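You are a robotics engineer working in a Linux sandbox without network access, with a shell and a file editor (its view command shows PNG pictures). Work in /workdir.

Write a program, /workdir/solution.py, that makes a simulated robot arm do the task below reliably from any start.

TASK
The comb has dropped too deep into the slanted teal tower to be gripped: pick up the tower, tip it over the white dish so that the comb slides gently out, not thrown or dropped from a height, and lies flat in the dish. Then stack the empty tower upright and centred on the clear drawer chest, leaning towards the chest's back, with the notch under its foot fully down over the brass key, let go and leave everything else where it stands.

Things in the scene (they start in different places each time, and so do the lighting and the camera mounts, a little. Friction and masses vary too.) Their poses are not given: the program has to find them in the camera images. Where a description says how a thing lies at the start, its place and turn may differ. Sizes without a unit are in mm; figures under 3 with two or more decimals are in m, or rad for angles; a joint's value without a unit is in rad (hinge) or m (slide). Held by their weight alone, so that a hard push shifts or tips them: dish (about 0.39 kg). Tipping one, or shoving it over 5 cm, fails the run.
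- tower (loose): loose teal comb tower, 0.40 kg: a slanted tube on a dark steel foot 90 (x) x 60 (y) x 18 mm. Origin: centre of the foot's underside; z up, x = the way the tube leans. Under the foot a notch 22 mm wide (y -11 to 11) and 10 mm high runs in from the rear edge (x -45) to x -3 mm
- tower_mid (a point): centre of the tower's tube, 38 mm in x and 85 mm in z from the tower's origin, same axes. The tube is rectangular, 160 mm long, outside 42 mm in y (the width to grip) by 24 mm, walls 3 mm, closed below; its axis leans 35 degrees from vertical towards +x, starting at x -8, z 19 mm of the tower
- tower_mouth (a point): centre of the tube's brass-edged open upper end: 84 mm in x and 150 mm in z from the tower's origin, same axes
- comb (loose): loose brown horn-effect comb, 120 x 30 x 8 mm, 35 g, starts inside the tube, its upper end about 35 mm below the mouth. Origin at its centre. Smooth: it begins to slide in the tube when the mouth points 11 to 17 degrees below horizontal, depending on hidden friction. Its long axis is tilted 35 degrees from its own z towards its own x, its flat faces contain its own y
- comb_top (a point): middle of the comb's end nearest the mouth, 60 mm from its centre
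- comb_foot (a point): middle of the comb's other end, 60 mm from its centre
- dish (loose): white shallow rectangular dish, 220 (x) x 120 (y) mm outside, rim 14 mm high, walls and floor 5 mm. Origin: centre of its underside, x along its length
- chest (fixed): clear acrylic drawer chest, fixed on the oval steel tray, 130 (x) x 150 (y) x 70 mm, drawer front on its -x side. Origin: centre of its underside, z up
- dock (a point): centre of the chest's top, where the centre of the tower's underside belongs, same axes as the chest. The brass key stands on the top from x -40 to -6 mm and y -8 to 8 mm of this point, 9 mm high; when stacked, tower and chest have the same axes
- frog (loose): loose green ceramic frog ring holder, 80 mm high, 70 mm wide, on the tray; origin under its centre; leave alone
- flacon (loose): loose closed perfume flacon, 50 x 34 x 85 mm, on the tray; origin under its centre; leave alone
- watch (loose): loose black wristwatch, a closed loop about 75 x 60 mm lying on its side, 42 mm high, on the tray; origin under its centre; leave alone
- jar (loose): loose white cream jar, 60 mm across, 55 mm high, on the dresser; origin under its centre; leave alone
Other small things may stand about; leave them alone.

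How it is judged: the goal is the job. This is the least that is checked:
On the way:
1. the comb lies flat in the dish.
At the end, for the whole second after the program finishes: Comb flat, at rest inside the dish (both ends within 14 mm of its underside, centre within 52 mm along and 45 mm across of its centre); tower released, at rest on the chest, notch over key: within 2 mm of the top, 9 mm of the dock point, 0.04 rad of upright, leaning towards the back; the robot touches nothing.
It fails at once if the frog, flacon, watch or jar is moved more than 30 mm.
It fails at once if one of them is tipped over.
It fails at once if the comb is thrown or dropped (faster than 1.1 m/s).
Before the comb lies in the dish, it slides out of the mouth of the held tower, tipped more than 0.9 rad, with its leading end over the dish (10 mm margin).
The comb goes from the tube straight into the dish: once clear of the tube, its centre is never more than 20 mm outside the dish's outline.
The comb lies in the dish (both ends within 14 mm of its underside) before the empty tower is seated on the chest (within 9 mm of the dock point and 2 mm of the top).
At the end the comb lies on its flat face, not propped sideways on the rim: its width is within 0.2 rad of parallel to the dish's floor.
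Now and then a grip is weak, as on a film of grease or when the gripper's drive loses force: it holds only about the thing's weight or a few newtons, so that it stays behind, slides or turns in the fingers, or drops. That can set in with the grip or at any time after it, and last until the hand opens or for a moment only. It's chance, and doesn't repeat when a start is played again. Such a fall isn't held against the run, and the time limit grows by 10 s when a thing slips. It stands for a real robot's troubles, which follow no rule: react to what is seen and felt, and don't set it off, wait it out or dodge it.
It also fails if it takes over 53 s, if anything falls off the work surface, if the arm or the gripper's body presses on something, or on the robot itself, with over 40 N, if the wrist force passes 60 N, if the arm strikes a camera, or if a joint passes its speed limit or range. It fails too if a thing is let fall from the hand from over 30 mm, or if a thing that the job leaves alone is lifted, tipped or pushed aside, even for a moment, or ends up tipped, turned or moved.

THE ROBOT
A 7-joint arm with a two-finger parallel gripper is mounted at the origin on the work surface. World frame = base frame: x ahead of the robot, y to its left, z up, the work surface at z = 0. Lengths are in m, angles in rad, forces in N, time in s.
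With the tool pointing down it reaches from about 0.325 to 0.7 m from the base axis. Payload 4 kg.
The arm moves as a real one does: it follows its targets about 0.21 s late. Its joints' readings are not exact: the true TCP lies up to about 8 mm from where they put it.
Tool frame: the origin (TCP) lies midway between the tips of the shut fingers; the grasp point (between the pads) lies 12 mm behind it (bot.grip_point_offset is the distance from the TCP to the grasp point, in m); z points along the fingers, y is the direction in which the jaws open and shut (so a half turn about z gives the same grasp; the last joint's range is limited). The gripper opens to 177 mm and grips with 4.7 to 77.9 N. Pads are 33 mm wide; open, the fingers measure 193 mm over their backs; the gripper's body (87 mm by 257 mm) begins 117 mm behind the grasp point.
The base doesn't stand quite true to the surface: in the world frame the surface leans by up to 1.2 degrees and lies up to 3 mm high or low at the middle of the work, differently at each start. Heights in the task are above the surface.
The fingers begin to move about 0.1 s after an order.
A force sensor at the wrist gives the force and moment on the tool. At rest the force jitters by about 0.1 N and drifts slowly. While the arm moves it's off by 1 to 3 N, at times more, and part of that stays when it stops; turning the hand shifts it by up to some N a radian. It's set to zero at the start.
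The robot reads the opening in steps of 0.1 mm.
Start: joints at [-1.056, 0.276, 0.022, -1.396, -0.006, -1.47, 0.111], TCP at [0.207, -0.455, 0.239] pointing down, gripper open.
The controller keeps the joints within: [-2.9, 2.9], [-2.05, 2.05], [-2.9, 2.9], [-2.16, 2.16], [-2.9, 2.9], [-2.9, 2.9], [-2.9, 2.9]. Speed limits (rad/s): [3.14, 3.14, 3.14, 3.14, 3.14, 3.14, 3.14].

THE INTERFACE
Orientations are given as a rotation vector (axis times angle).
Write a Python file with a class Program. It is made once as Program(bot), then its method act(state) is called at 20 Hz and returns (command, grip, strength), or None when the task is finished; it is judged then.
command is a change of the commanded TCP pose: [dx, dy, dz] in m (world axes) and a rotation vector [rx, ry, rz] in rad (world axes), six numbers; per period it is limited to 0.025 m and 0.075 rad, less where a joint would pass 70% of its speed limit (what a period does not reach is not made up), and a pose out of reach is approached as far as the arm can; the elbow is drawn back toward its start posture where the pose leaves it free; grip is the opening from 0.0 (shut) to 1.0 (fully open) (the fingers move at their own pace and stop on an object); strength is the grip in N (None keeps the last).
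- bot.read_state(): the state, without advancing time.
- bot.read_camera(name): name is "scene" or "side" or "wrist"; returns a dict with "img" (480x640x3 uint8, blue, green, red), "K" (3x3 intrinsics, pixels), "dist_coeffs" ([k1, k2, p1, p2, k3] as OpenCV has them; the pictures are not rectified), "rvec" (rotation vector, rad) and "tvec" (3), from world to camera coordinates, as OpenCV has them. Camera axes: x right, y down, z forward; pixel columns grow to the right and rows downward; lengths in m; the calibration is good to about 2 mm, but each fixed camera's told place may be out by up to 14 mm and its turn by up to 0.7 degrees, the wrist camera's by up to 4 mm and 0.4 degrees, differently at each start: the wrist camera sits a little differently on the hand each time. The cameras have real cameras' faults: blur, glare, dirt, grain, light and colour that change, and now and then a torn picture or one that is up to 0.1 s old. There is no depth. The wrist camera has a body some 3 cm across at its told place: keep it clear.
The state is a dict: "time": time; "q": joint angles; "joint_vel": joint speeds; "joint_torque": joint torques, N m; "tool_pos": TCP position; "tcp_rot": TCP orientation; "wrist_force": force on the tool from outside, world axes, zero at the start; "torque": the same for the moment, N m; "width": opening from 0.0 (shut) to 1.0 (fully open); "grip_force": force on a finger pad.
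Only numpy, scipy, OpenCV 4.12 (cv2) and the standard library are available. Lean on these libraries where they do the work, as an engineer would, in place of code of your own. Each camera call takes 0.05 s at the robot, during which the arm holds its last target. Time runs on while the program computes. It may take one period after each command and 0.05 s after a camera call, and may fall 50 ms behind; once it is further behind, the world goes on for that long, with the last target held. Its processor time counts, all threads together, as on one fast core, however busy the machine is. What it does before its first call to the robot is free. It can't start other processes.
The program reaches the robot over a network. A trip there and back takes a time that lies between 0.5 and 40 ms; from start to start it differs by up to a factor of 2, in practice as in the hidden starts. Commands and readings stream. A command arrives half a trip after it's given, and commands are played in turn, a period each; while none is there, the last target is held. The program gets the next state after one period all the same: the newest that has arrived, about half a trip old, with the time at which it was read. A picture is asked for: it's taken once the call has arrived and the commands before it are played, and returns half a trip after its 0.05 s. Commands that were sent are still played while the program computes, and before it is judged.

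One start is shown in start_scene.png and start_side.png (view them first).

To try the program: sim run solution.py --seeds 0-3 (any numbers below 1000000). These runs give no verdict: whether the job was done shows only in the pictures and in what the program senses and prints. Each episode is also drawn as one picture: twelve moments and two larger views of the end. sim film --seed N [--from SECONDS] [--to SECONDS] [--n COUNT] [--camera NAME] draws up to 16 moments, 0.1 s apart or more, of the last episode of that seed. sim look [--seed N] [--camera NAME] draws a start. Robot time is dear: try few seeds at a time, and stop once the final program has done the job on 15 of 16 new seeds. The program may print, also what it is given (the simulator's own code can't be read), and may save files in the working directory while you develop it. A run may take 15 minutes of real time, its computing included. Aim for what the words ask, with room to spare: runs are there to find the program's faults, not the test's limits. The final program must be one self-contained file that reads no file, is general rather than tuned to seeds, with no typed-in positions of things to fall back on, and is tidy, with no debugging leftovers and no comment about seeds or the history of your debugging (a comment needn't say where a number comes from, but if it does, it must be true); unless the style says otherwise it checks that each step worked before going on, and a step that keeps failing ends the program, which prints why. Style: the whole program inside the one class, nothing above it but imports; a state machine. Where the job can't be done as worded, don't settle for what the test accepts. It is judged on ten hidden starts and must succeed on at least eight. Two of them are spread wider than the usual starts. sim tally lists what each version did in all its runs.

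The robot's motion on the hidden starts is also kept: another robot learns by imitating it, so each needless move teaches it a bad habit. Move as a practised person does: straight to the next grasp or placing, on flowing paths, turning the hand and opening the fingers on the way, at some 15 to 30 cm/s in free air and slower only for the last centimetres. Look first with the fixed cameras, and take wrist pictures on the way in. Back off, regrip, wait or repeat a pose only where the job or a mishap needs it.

View /workdir/start_scene.png

View /workdir/start_side.png

```bash
cd /workdir; ls -la; sim --help; sim run --help; sim look --help; sim film --help; nproc; python3 -V
```

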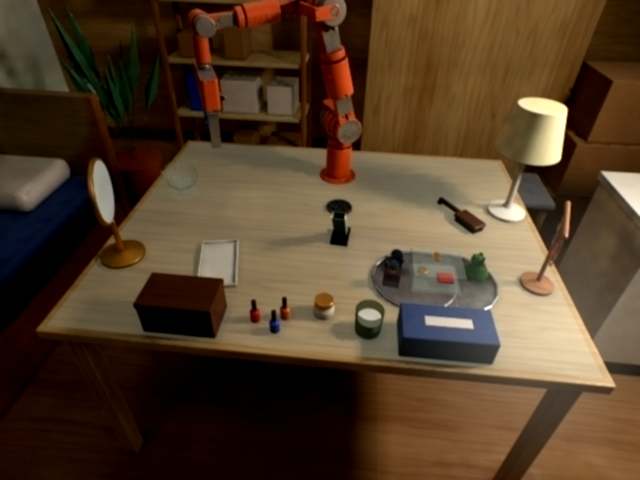

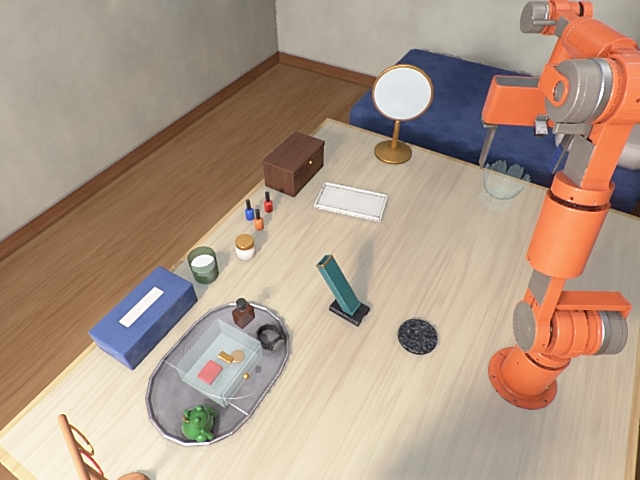

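```text
total 752
drwxr-xr-x  3 agent agent   4096 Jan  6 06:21 .
drwxr-xr-x 23 root  root    4096 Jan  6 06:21 ..
drwxr-xr-x  2 agent agent   4096 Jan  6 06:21 pics
-rw-r--r--  1 agent agent 328103 Jan  1  1970 start_scene.png
-rw-r--r--  1 agent agent 423303 Jan  1  1970 start_side.png
usage: sim [-h] {run,look,film,tally} ...

positional arguments:
  {run,look,film,tally}

options:
  -h, --help            show this help message and exit
usage: sim run [-h] [--seeds SEEDS] [--film] program

positional arguments:
  program

options:
  -h, --help     show this help message and exit
  --seeds SEEDS
  --film
usage: sim look [-h] [--seed SEED] [--camera CAMERA]

options:
  -h, --help       show this help message and exit
  --seed SEED
  --camera CAMERA
usage: sim film [-h] [--seed SEED] [--from START] [--to STOP] [--n N]
                [--camera CAMERA]

options:
  -h, --help       show this help message and exit
  --seed SEED
  --from START
  --to STOP
  --n N
  --camera CAMERA
4
Python 3.13.15
```

```bash
cd /workdir; cat > cap.py <<'E'
import numpy as np, cv2, pickle, os, time
class Program:
    def __init__(s,bot):
        s.bot=bot
    def act(s,st):
        d={n:s.bot.read_camera(n) for n in ("scene","side","wrist")}
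        d['side2']=s.bot.read_camera('side');d['scene2']=s.bot.read_camera('scene')
        d['st']=st
        os.makedirs('data',exist_ok=True)
        n=len([f for f in os.listdir('data') if f.startswith('c')])
        pickle.dump(d,open('data/c%d_%d.pkl'%(n,os.getpid()),'wb'))
        print(n,os.getpid(),st,s.bot.grip_point_offset,[a for a in dir(s.bot) if a[0]!='_'])
        for k in ("scene","side","wrist"): print(k,{a:np.round(b,4).tolist() for a,b in d[k].items() if a!='img'})
        return None
E
time sim run cap.py --seeds 0-1; ls data pics; sim look --seed 2 --camera side; sim tally
```

```text
seed 0: ran (1.57 s)
  peaks (forces smoothed over 0.04 s; joint_speed as a share of its limit): {'wrist_N': 0.61, 'joint_speed': 0.0}
  printed:
    0 884 {'time': 0.0, 'q': array([-1.0542257 ,  0.27969974,  0.02618303, -1.40004396, -0.00401511,
           -1.47110121,  0.11132882]), 'joint_vel': array([ 0.00013563,  0.00285077,  0.00062247, -0.00398692,  0.00288844,
            0.00175603, -0.00119754]), 'joint_torque': array([ -0.25515886, -21.12045198,  -0.79960584,  11.72891438,
            -1.03057325,   0.07780826,   0.03210075]), 'tool_pos': array([ 0.208598  , -0.45217684,  0.2348778 ]), 'tcp_rot': array([-2.63909073,  1.69145788,  0.01062596]), 'wrist_force': array([0., 0., 0.]), 'torque': array([-0.00135708, -0.00087781, -0.00204127]), 'grip_force': 0.0, 'width': 0.9999098083427284} 0.0115 ['MotionError', 'grip_point_offset', 'read_camera', 'read_state']
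    scene {'K': [[427.7067, 0.0, 319.5], [0.0, 427.7067, 239.5], [0.0, 0.0, 1.0]], 'dist_coeffs': [-0.05, 0.06, 0.0, 0.0, 0.0], 'rvec': [1.5912, 1.7888, -0.8385], 'tvec': [0.0823, -0.2668, 1.8246]}
    side {'K': [[436.26, 0.0, 310.1], [0.0, 435.13, 241.93], [0.0, 0.0, 1.0]], 'dist_coeffs': [-0.0514, 0.0538, -0.0002, 0.0007, -0.0175], 'rvec': [0.757, -2.6709, 1.0225], 'tvec': [0.4876, 0.3278, 1.0139]}
    wrist {'K': [[606.3, 0.0, 316.5], [0.0, 606.3, 245.0], [0.0, 0.0, 1.0]], 'dist_coeffs': [0.0227, 0.0, 0.0, 0.0, 0.0], 'rvec': [-0.6587, 3.0048, 0.3443], 'tvec': [0.0176, 0.4551, 0.5756]}
seed 1: ran (1.57 s)
  peaks (forces smoothed over 0.04 s; joint_speed as a share of its limit): {'wrist_N': 0.78, 'joint_speed': 0.0}
  printed:
    1 887 {'time': 0.0, 'q': array([-1.05785652,  0.27967109,  0.02599529, -1.40007309, -0.00416245,
           -1.47053627,  0.11290237]), 'joint_vel': array([-0.0007816 ,  0.00341338,  0.00188878, -0.00159634,  0.001573  ,
            0.00047878,  0.00048107]), 'joint_torque': array([  0.6089326 , -21.1350117 ,  -0.62848378,  11.80579878,
            -0.89343825,   0.11273553,   0.03440435]), 'tool_pos': array([ 0.20692509, -0.45316595,  0.23489242]), 'tcp_rot': array([-2.63489476,  1.69876737,  0.00996254]), 'wrist_force': array([0., 0., 0.]), 'torque': array([ 0.00201434, -0.00460872,  0.00136354]), 'grip_force': 0.0, 'width': 0.9999098083427284} 0.0115 ['MotionError', 'grip_point_offset', 'read_camera', 'read_state']
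    scene {'K': [[427.7067, 0.0, 319.5], [0.0, 427.7067, 239.5], [0.0, 0.0, 1.0]], 'dist_coeffs': [-0.05, 0.06, 0.0, 0.0, 0.0], 'rvec': [1.5983, 1.7441, -0.8612], 'tvec': [0.065, -0.2786, 1.8085]}
    side {'K': [[436.26, 0.0, 310.1], [0.0, 435.13, 241.93], [0.0, 0.0, 1.0]], 'dist_coeffs': [-0.0514, 0.0538, -0.0002, 0.0007, -0.0175], 'rvec': [0.7039, -2.6905, 1.0284], 'tvec': [0.5037, 0.3089, 1.041]}
    wrist {'K': [[606.3, 0.0, 316.5], [0.0, 606.3, 245.0], [0.0, 0.0, 1.0]], 'dist_coeffs': [0.0227, 0.0, 0.0, 0.0, 0.0], 'rvec': [-0.6507, 3.0072, 0.3436], 'tvec': [0.0183, 0.4556, 0.5755]}
2 run
data:
c0_884.pkl
c1_887.pkl

pics:
picture: /workdir/pics/look_1.png
version 1, cap.py: 2 runs, on seeds 0-1; peak wrist force 1 N, highest fall 0 mm, largest shift of a thing to be left alone 0 mm
The program as it stands hasn't run.

real	0m21.741s
user	0m0.062s
sys	0m0.032s
```

```bash
cd /workdir; sim run cap.py --seeds 2-11 | grep -E "^seed|^    [0-9]+ [0-9]+" | cut -c1-40; ls data pics
cat > m.py <<'E'
import pickle,glob,cv2,numpy as np
fs=sorted(glob.glob('data/c*'),key=lambda f:int(f.split('_')[1][:-4]))
D=[pickle.load(open(f,'rb')) for f in fs]
for c in ('side','scene'):
  for j in range(2):
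    im=[d[c]['img'] for d in D[6*j:6*j+6]]
    cv2.imwrite(f'pics/m_{c}{j}.png',np.vstack([np.hstack(im[:3]),np.hstack(im[3:])]))
cv2.imwrite('pics/w.png',np.hstack([d['wrist']['img'] for d in D[:2]]))
E
python3 m.py
```

View /workdir/pics/m_side0.png

View /workdir/pics/m_side1.png

View /workdir/pics/m_scene0.png

View /workdir/pics/w.png

```text
seed 2: ran (1.57 s)
    2 1473 {'time': 0.0, 'q': array([-1.
seed 3: ran (1.57 s)
    5 1482 {'time': 0.0, 'q': array([-1.
seed 4: ran (1.57 s)
    4 1476 {'time': 0.0, 'q': array([-1.
seed 5: ran (1.57 s)
    3 1478 {'time': 0.0, 'q': array([-1.
seed 6: ran (1.57 s)
    6 2462 {'time': 0.0, 'q': array([-1.
seed 7: ran (1.57 s)
    7 2490 {'time': 0.0, 'q': array([-1.
seed 8: ran (1.57 s)
    8 2493 {'time': 0.0, 'q': array([-1.
seed 9: ran (1.57 s)
    9 2496 {'time': 0.0, 'q': array([-1.
seed 10: ran (1.57 s)
    10 3499 {'time': 0.0, 'q': array([-1
seed 11: ran (1.57 s)
    11 3502 {'time': 0.0, 'q': array([-1
data:
c0_884.pkl
c10_3499.pkl
c11_3502.pkl
c1_887.pkl
c2_1473.pkl
c3_1478.pkl
c4_1476.pkl
c5_1482.pkl
c6_2462.pkl
c7_2490.pkl
c8_2493.pkl
c9_2496.pkl

pics:
look_1.png
```

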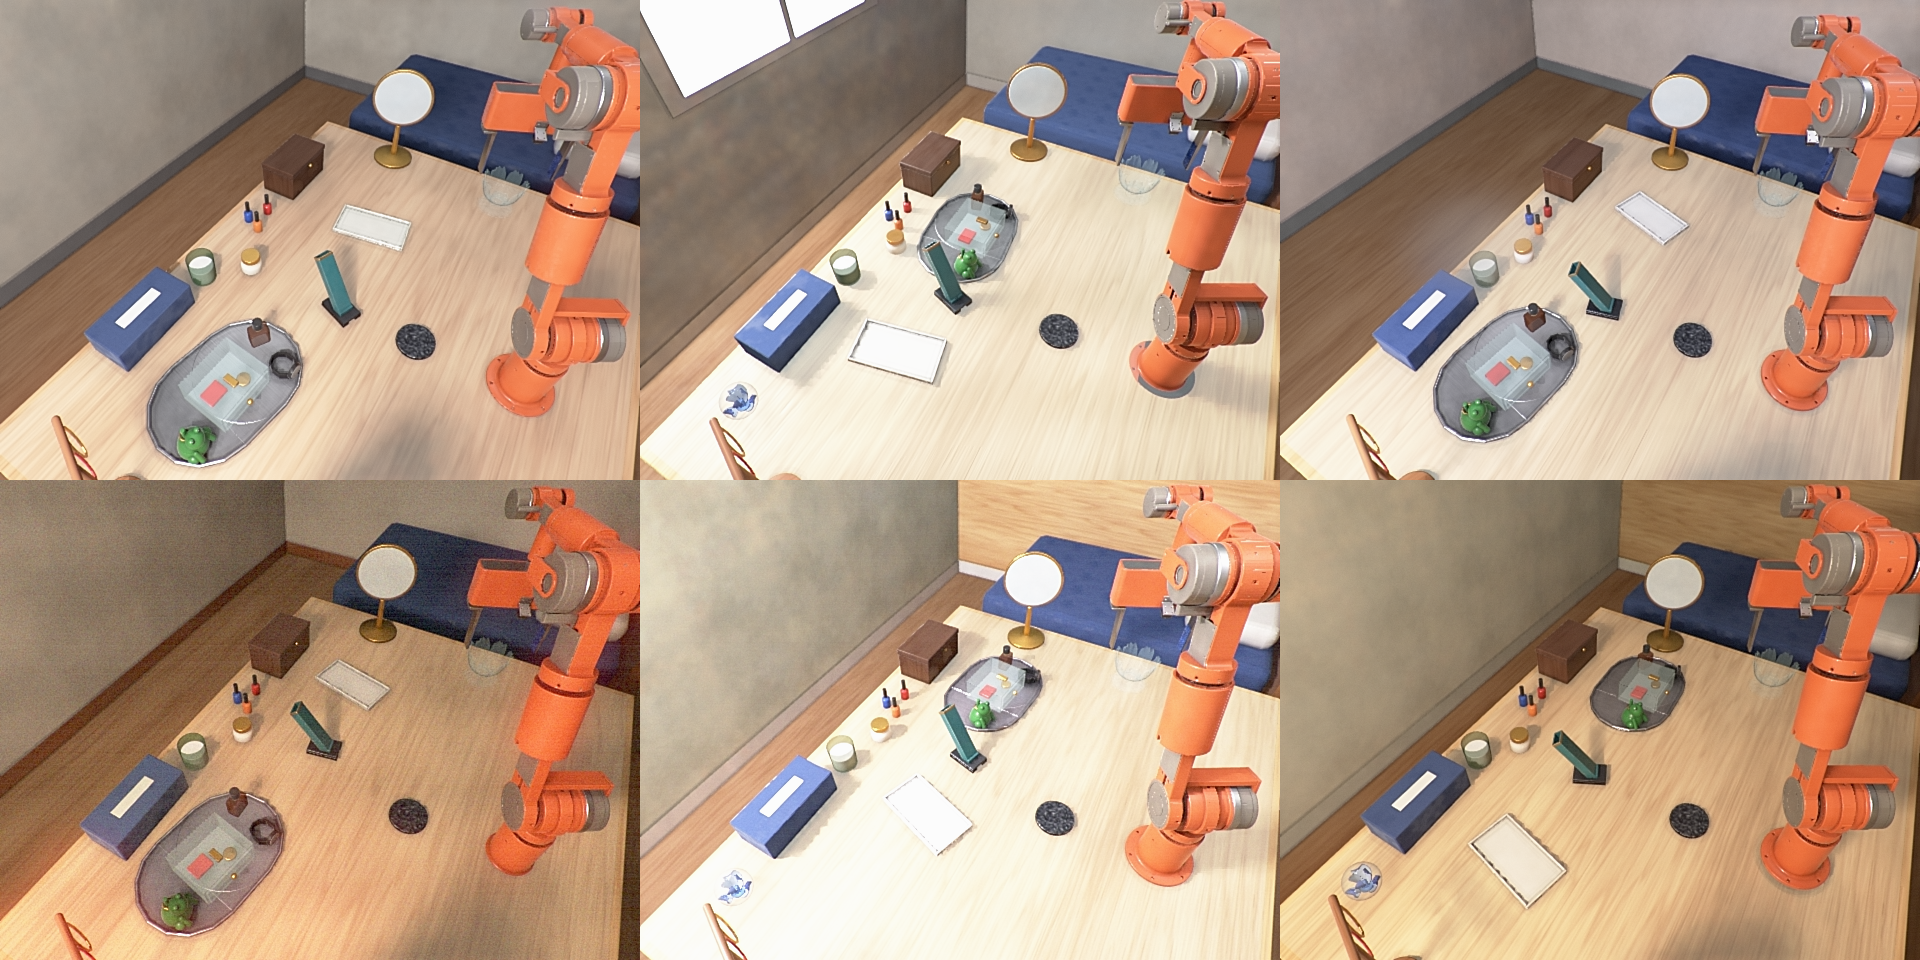

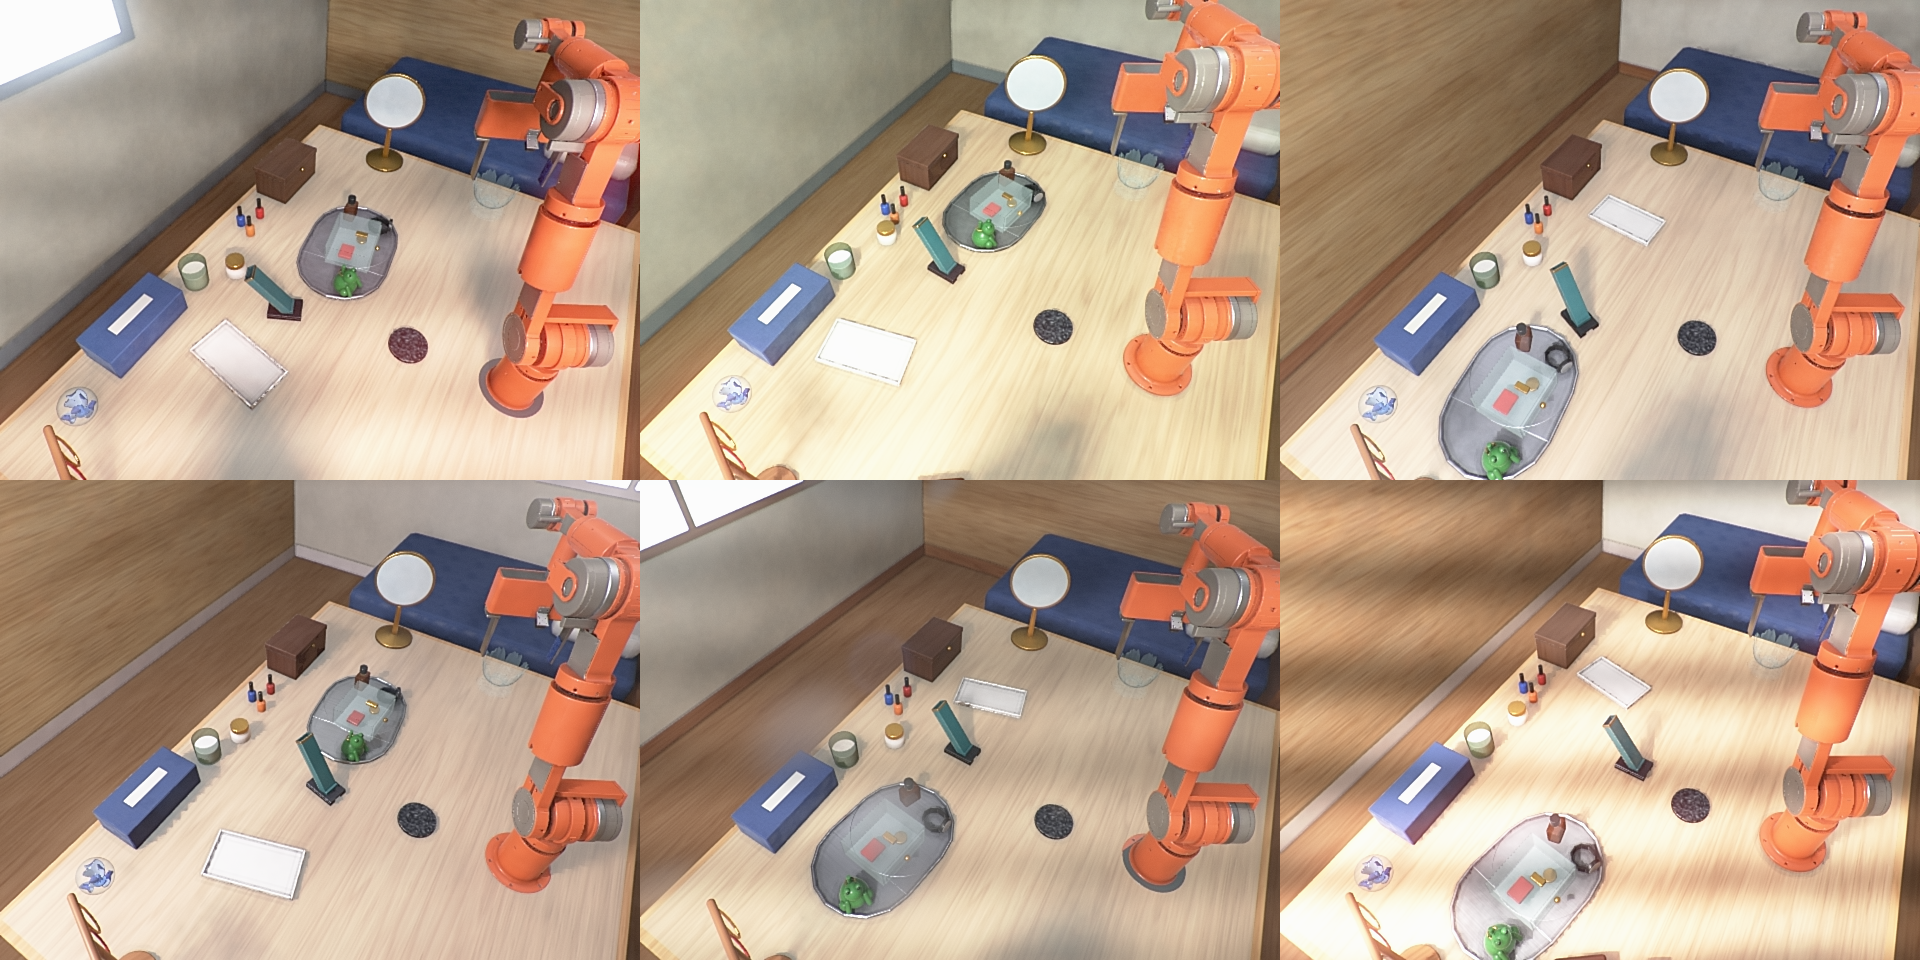

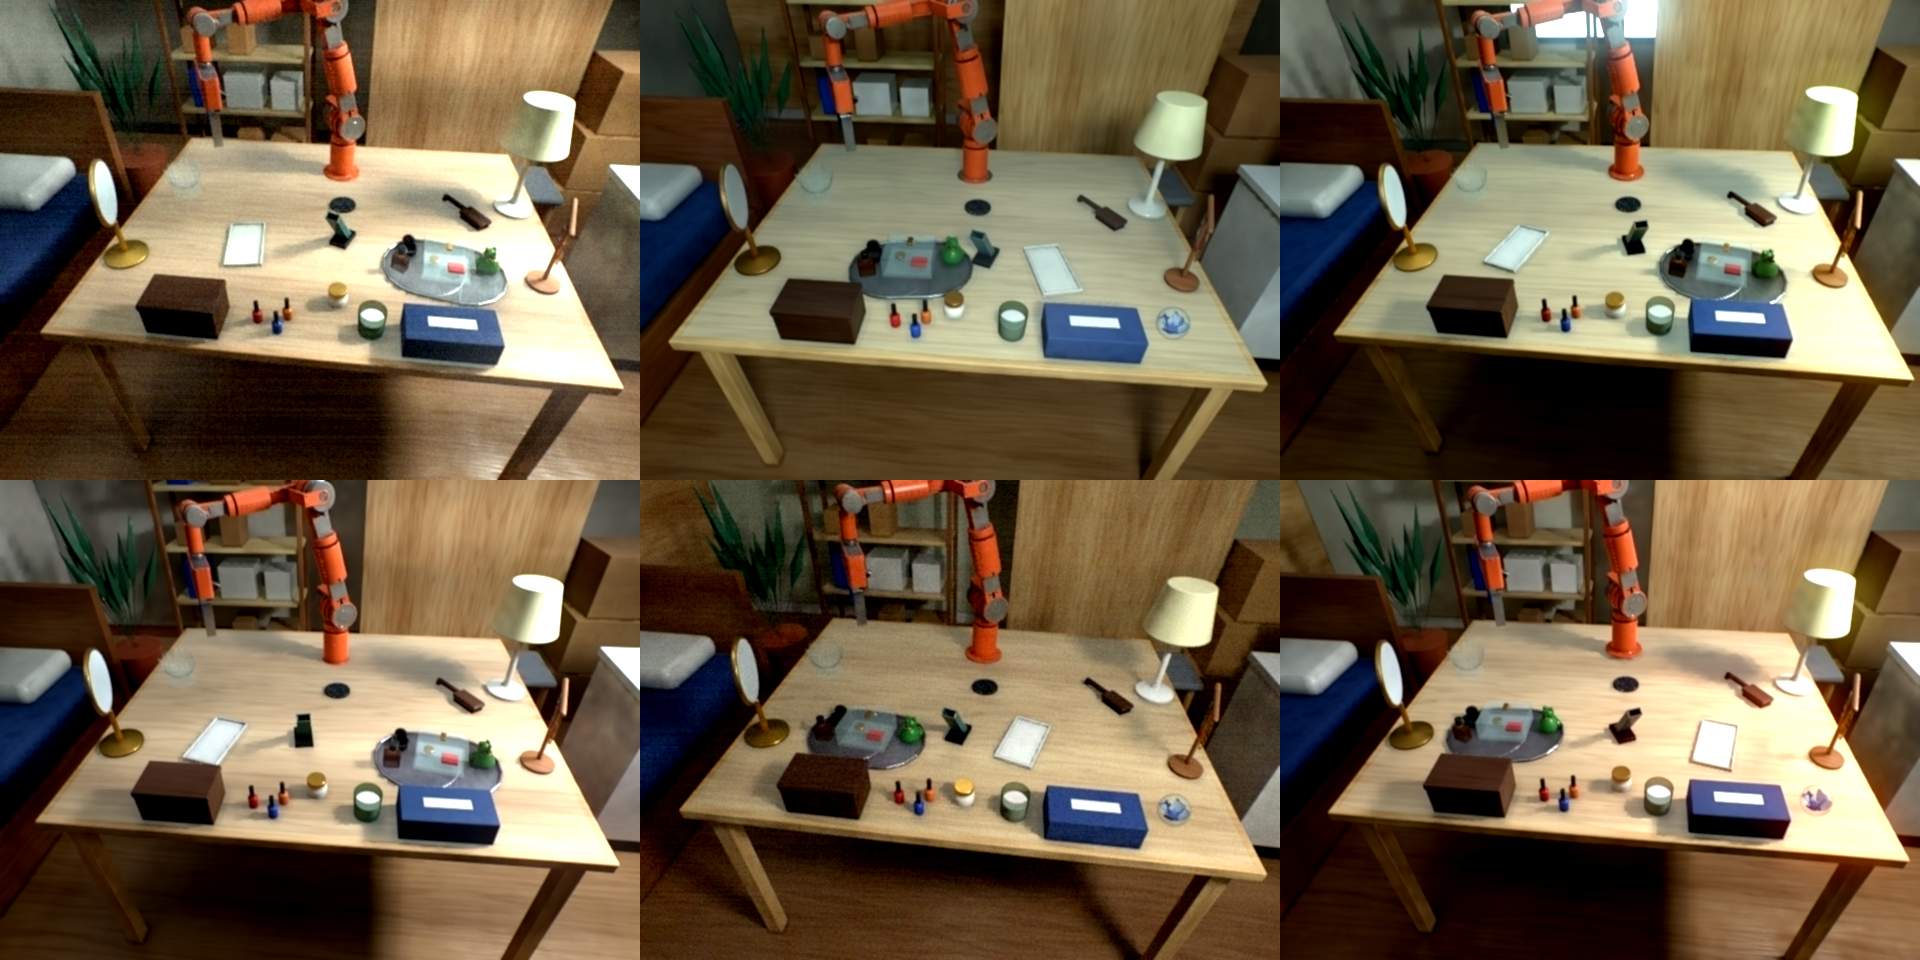

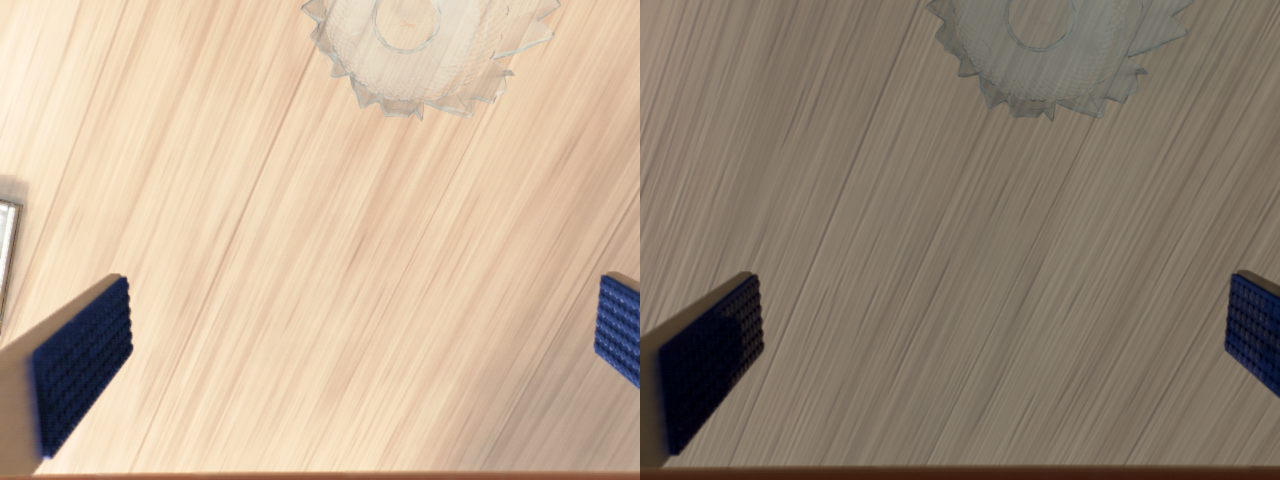

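```bash
cd /workdir; cat > u.py <<'E'
import pickle,glob,cv2,numpy as np
from scipy.spatial.transform import Rotation as Ro
np.set_printoptions(precision=4,suppress=True,linewidth=160)
fs=sorted(glob.glob('data/c*'),key=lambda f:int(f.split('_')[1][:-4]))
D=[pickle.load(open(f,'rb')) for f in fs]
def proj(c,P): return cv2.projectPoints(np.asarray(P,float).reshape(-1,3),c['rvec'],c['tvec'],c['K'],c['dist_coeffs'])[0].reshape(-1,2)
def top(c,z,x0=.25,x1=.85,y0=-.55,y1=.55,r=.002):
    X,Y=np.meshgrid(np.arange(x1,x0,-r),np.arange(y1,y0,-r),indexing='ij')
    p=proj(c,np.c_[X.ravel(),Y.ravel(),np.full(X.size,z)]).reshape(*X.shape,2).astype('f4')
    return cv2.remap(c['img'],p[...,0],p[...,1],cv2.INTER_CUBIC)
E
cat > m.py <<'E'
from u import *
for d in D[:4]:
    c=d['wrist'];R=Ro.from_rotvec(c['rvec']).as_matrix();C=-R.T@c['tvec']
    T=Ro.from_rotvec(d['st']['tcp_rot']).as_matrix()
    print(T.T@(C-d['st']['tool_pos']));print(T.T@R.T)
print(T)
for n in ('side','scene'):
    c=d[n];R=Ro.from_rotvec(c['rvec']).as_matrix();print(n,-R.T@c['tvec'])
im=[top(d['side'],0.01) for d in D]
cv2.imwrite('pics/t.png',np.vstack([np.hstack(im[i:i+3]) for i in range(0,12,3)]))
c=D[0]['side']['img'];cv2.imwrite('pics/z.png',cv2.resize(c[230:480,130:400],None,fx=4,fy=4,interpolation=cv2.INTER_CUBIC))
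E
python3 m.py
```

View /workdir/pics/t.png

View /workdir/pics/z.png

```text
[ 0.0732 -0.0166 -0.2239]
[[ 0.0005 -0.9763 -0.2165]
 [ 1.      0.0005 -0.0002]
 [ 0.0003 -0.2165  0.9763]]
[ 0.0732 -0.0165 -0.2239]
[[ 0.0004 -0.9763 -0.2164]
 [ 1.      0.0005 -0.0001]
 [ 0.0002 -0.2164  0.9763]]
[ 0.0732 -0.0165 -0.2239]
[[ 0.0004 -0.9763 -0.2165]
 [ 1.      0.0004 -0.0001]
 [ 0.0002 -0.2165  0.9763]]
[ 0.0732 -0.0165 -0.224 ]
[[ 0.0004 -0.9763 -0.2162]
 [ 1.      0.0005 -0.0002]
 [ 0.0002 -0.2162  0.9763]]
[[ 0.4128 -0.9108  0.0026]
 [-0.9108 -0.4128  0.0014]
 [-0.0002 -0.003  -1.    ]]
side [0.2276 0.6246 0.9945]
scene [1.6204 0.0999 0.9003]
```

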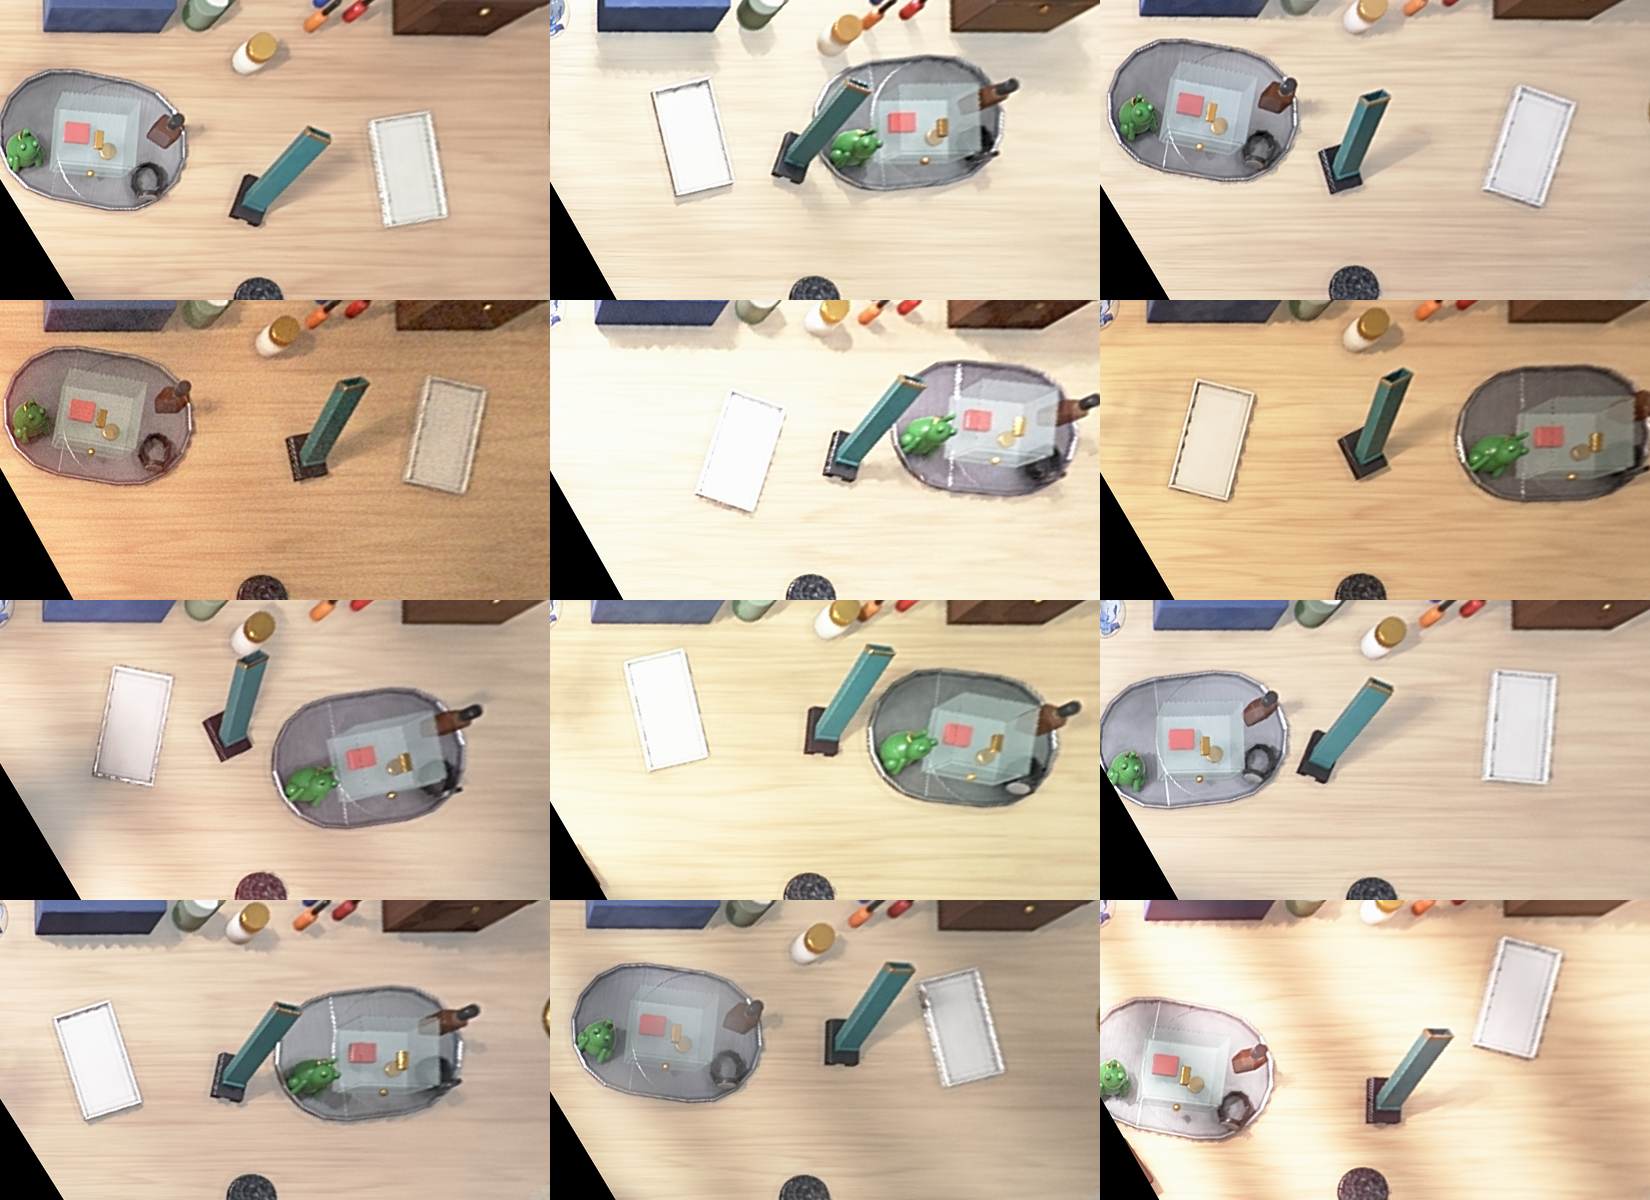

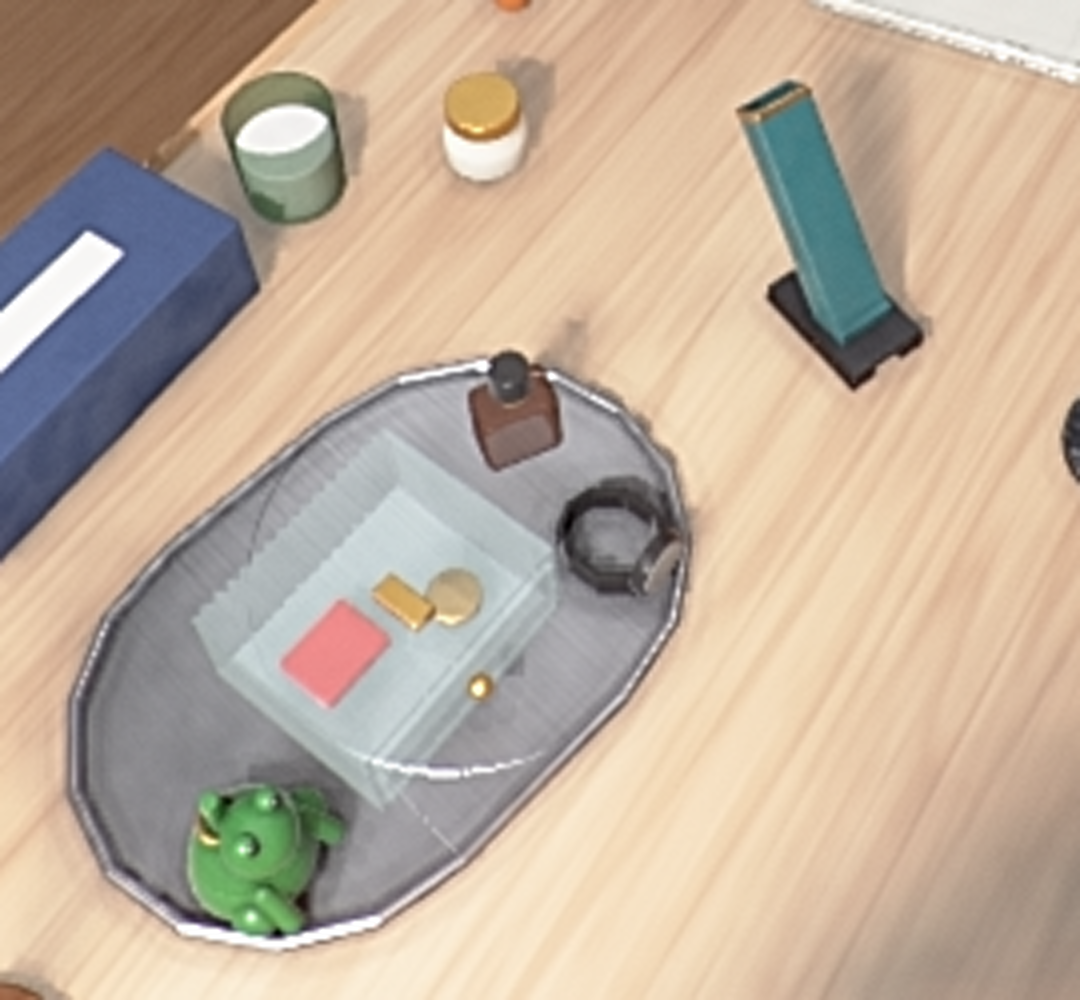

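```bash
cd /workdir; cat > ex.py <<'E'
import numpy as np, cv2, pickle, os
from scipy.spatial.transform import Rotation as Ro
def ori(yaw,a): return Ro.from_euler('z',yaw)*Ro.from_euler('y',-np.radians(a))*Ro.from_euler('x',np.pi)
class Program:
    def __init__(s,bot):
        s.bot=bot; s.g=None; s.log=[]; s.pics=[]
    def run(s):
        p=s.st['tool_pos'].copy(); R=Ro.from_rotvec(s.st['tcp_rot'])
        W=[([.45,-.05,.28],0,20,2.5),([.44,.05,.22],-.35,40,1.5),([.50,.30,.25],0,45,2),([.56,.35,.22],0,45,1),([.55,.26,.22],0,45,1),([.55,-.25,.25],0,45,3),([.5,-.26,.2],0,0,1.5),([.46,-.26,.15],0,-30,1.5),([.48,-.26,.25],.6,-20,1.5),([.48,-.26,.25],-.9,20,2)]
        for q,y,a,T in W:
            q=np.array(q);R1=ori(y,a);n=int(T*20);u=np.linspace(0,1,n+1);u=u**3*(10-15*u+6*u*u);rv=(R1*R.inv()).as_rotvec()
            for du in np.diff(u): yield np.r_[(q-p)*du,rv*du]
            for i in range(12): yield np.zeros(6)
            p,R=q,R1
            print(q,s.st['tool_pos'].round(4),s.st['q'].round(2),(Ro.from_rotvec(s.st['tcp_rot'])*R.inv()).as_rotvec().round(3),s.st['wrist_force'].round(2),s.st['torque'].round(3))
            s.pics.append((s.bot.read_camera('wrist'),s.st))
    def act(s,st):
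        s.st=st
        if s.g is None: s.g=s.run()
        c=next(s.g,None)
        if c is None:
            pickle.dump((s.log,s.pics),open('data/ex.pkl','wb'));return None
        s.log.append((st,c))
        return c,.6,40
E
sim run ex.py --seeds 0; ls pics
cat > m.py <<'E'
from u import *
log,pics=pickle.load(open('data/ex.pkl','rb'))
im=[p[0]['img'] for p in pics[:9]]
cv2.imwrite('pics/t.png',np.vstack([np.hstack(im[i:i+3]) for i in range(0,9,3)]))
E
python3 m.py
```

View /workdir/pics/t.png

```text
seed 0: ran (25.42 s)
  peaks (forces smoothed over 0.04 s; joint_speed as a share of its limit): {'wrist_N': 2.34, 'joint_speed': 0.69}
  printed:
    [ 0.45 -0.05  0.28] [ 0.4478 -0.0532  0.2835] [-0.26 -0.17  0.22 -1.82  0.05 -1.13 -0.04] [-0.    -0.009 -0.006] [-4.35 -1.74 -2.17] [-0.048  0.56   0.018]
    [0.44 0.05 0.22] [0.43   0.0193 0.2465] [ 1.22 -0.33 -0.48 -2.16 -0.75 -1.04  1.3 ] [0.038 0.1   0.099] [-3.35 -1.58 -2.52] [ 0.119  0.757 -0.009]
    [0.5  0.3  0.25] [0.4899 0.2701 0.2757] [ 1.26  0.02 -0.35 -1.92 -0.67 -0.82  1.18] [-0.012  0.108  0.1  ] [-3.82 -1.93 -3.  ] [-0.129  0.865  0.001]
    [0.56 0.35 0.22] [0.5494 0.3198 0.2456] [ 1.12  0.21 -0.29 -1.8  -0.61 -0.71  1.13] [-0.011  0.109  0.1  ] [-4.17 -2.35 -2.98] [-0.134  0.879  0.008]
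    [0.55 0.26 0.22] [0.5396 0.2298 0.2458] [ 1.04  0.07 -0.32 -1.95 -0.62 -0.65  1.04] [-0.012  0.108  0.1  ] [-4.31 -2.21 -3.33] [-0.132  0.887  0.008]
    [ 0.55 -0.25  0.25] [ 0.54   -0.272   0.2755] [-0.28  0.21 -0.47 -1.57  0.7  -0.99 -1.1 ] [-0.013  0.109  0.101] [-4.24 -2.46 -3.25] [-0.124  0.875 -0.003]
    [ 0.5  -0.26  0.2 ] [ 0.4906 -0.2829  0.2236] [-0.36  0.59 -0.13 -1.    0.07 -1.69 -0.56] [0.061 0.11  0.078] [-5.12 -2.1   0.24] [-0.104  0.038  0.057]
    [ 0.46 -0.26  0.15] [ 0.4501 -0.2819  0.1747] [-0.36  0.95  0.05 -0.66 -0.21 -2.15 -0.45] [0.092 0.109 0.039] [-4.7  -1.94  2.3 ] [-0.079 -0.5    0.078]
    [ 0.48 -0.26  0.25] [ 0.4688 -0.2825  0.2749] [-0.27  0.66  0.08 -0.85 -0.36 -1.98 -0.96] [0.007 0.14  0.054] [-5.9  -4.66  1.78] [ 0.117 -0.237  0.087]
    [ 0.48 -0.26  0.25] [ 0.4694 -0.2821  0.2749] [-0.26  0.21 -0.18 -1.44 -0.02 -1.27  0.39] [0.105 0.045 0.097] [-1.53  0.05 -1.93] [ 0.182  0.291 -0.001]
seed 0 drawn, picture: /workdir/pics/film_13_0.png
1 run
film_13_0.png
look_1.png
m_scene0.png
m_scene1.png
m_side0.png
m_side1.png
t.png
w.png
z.png
```

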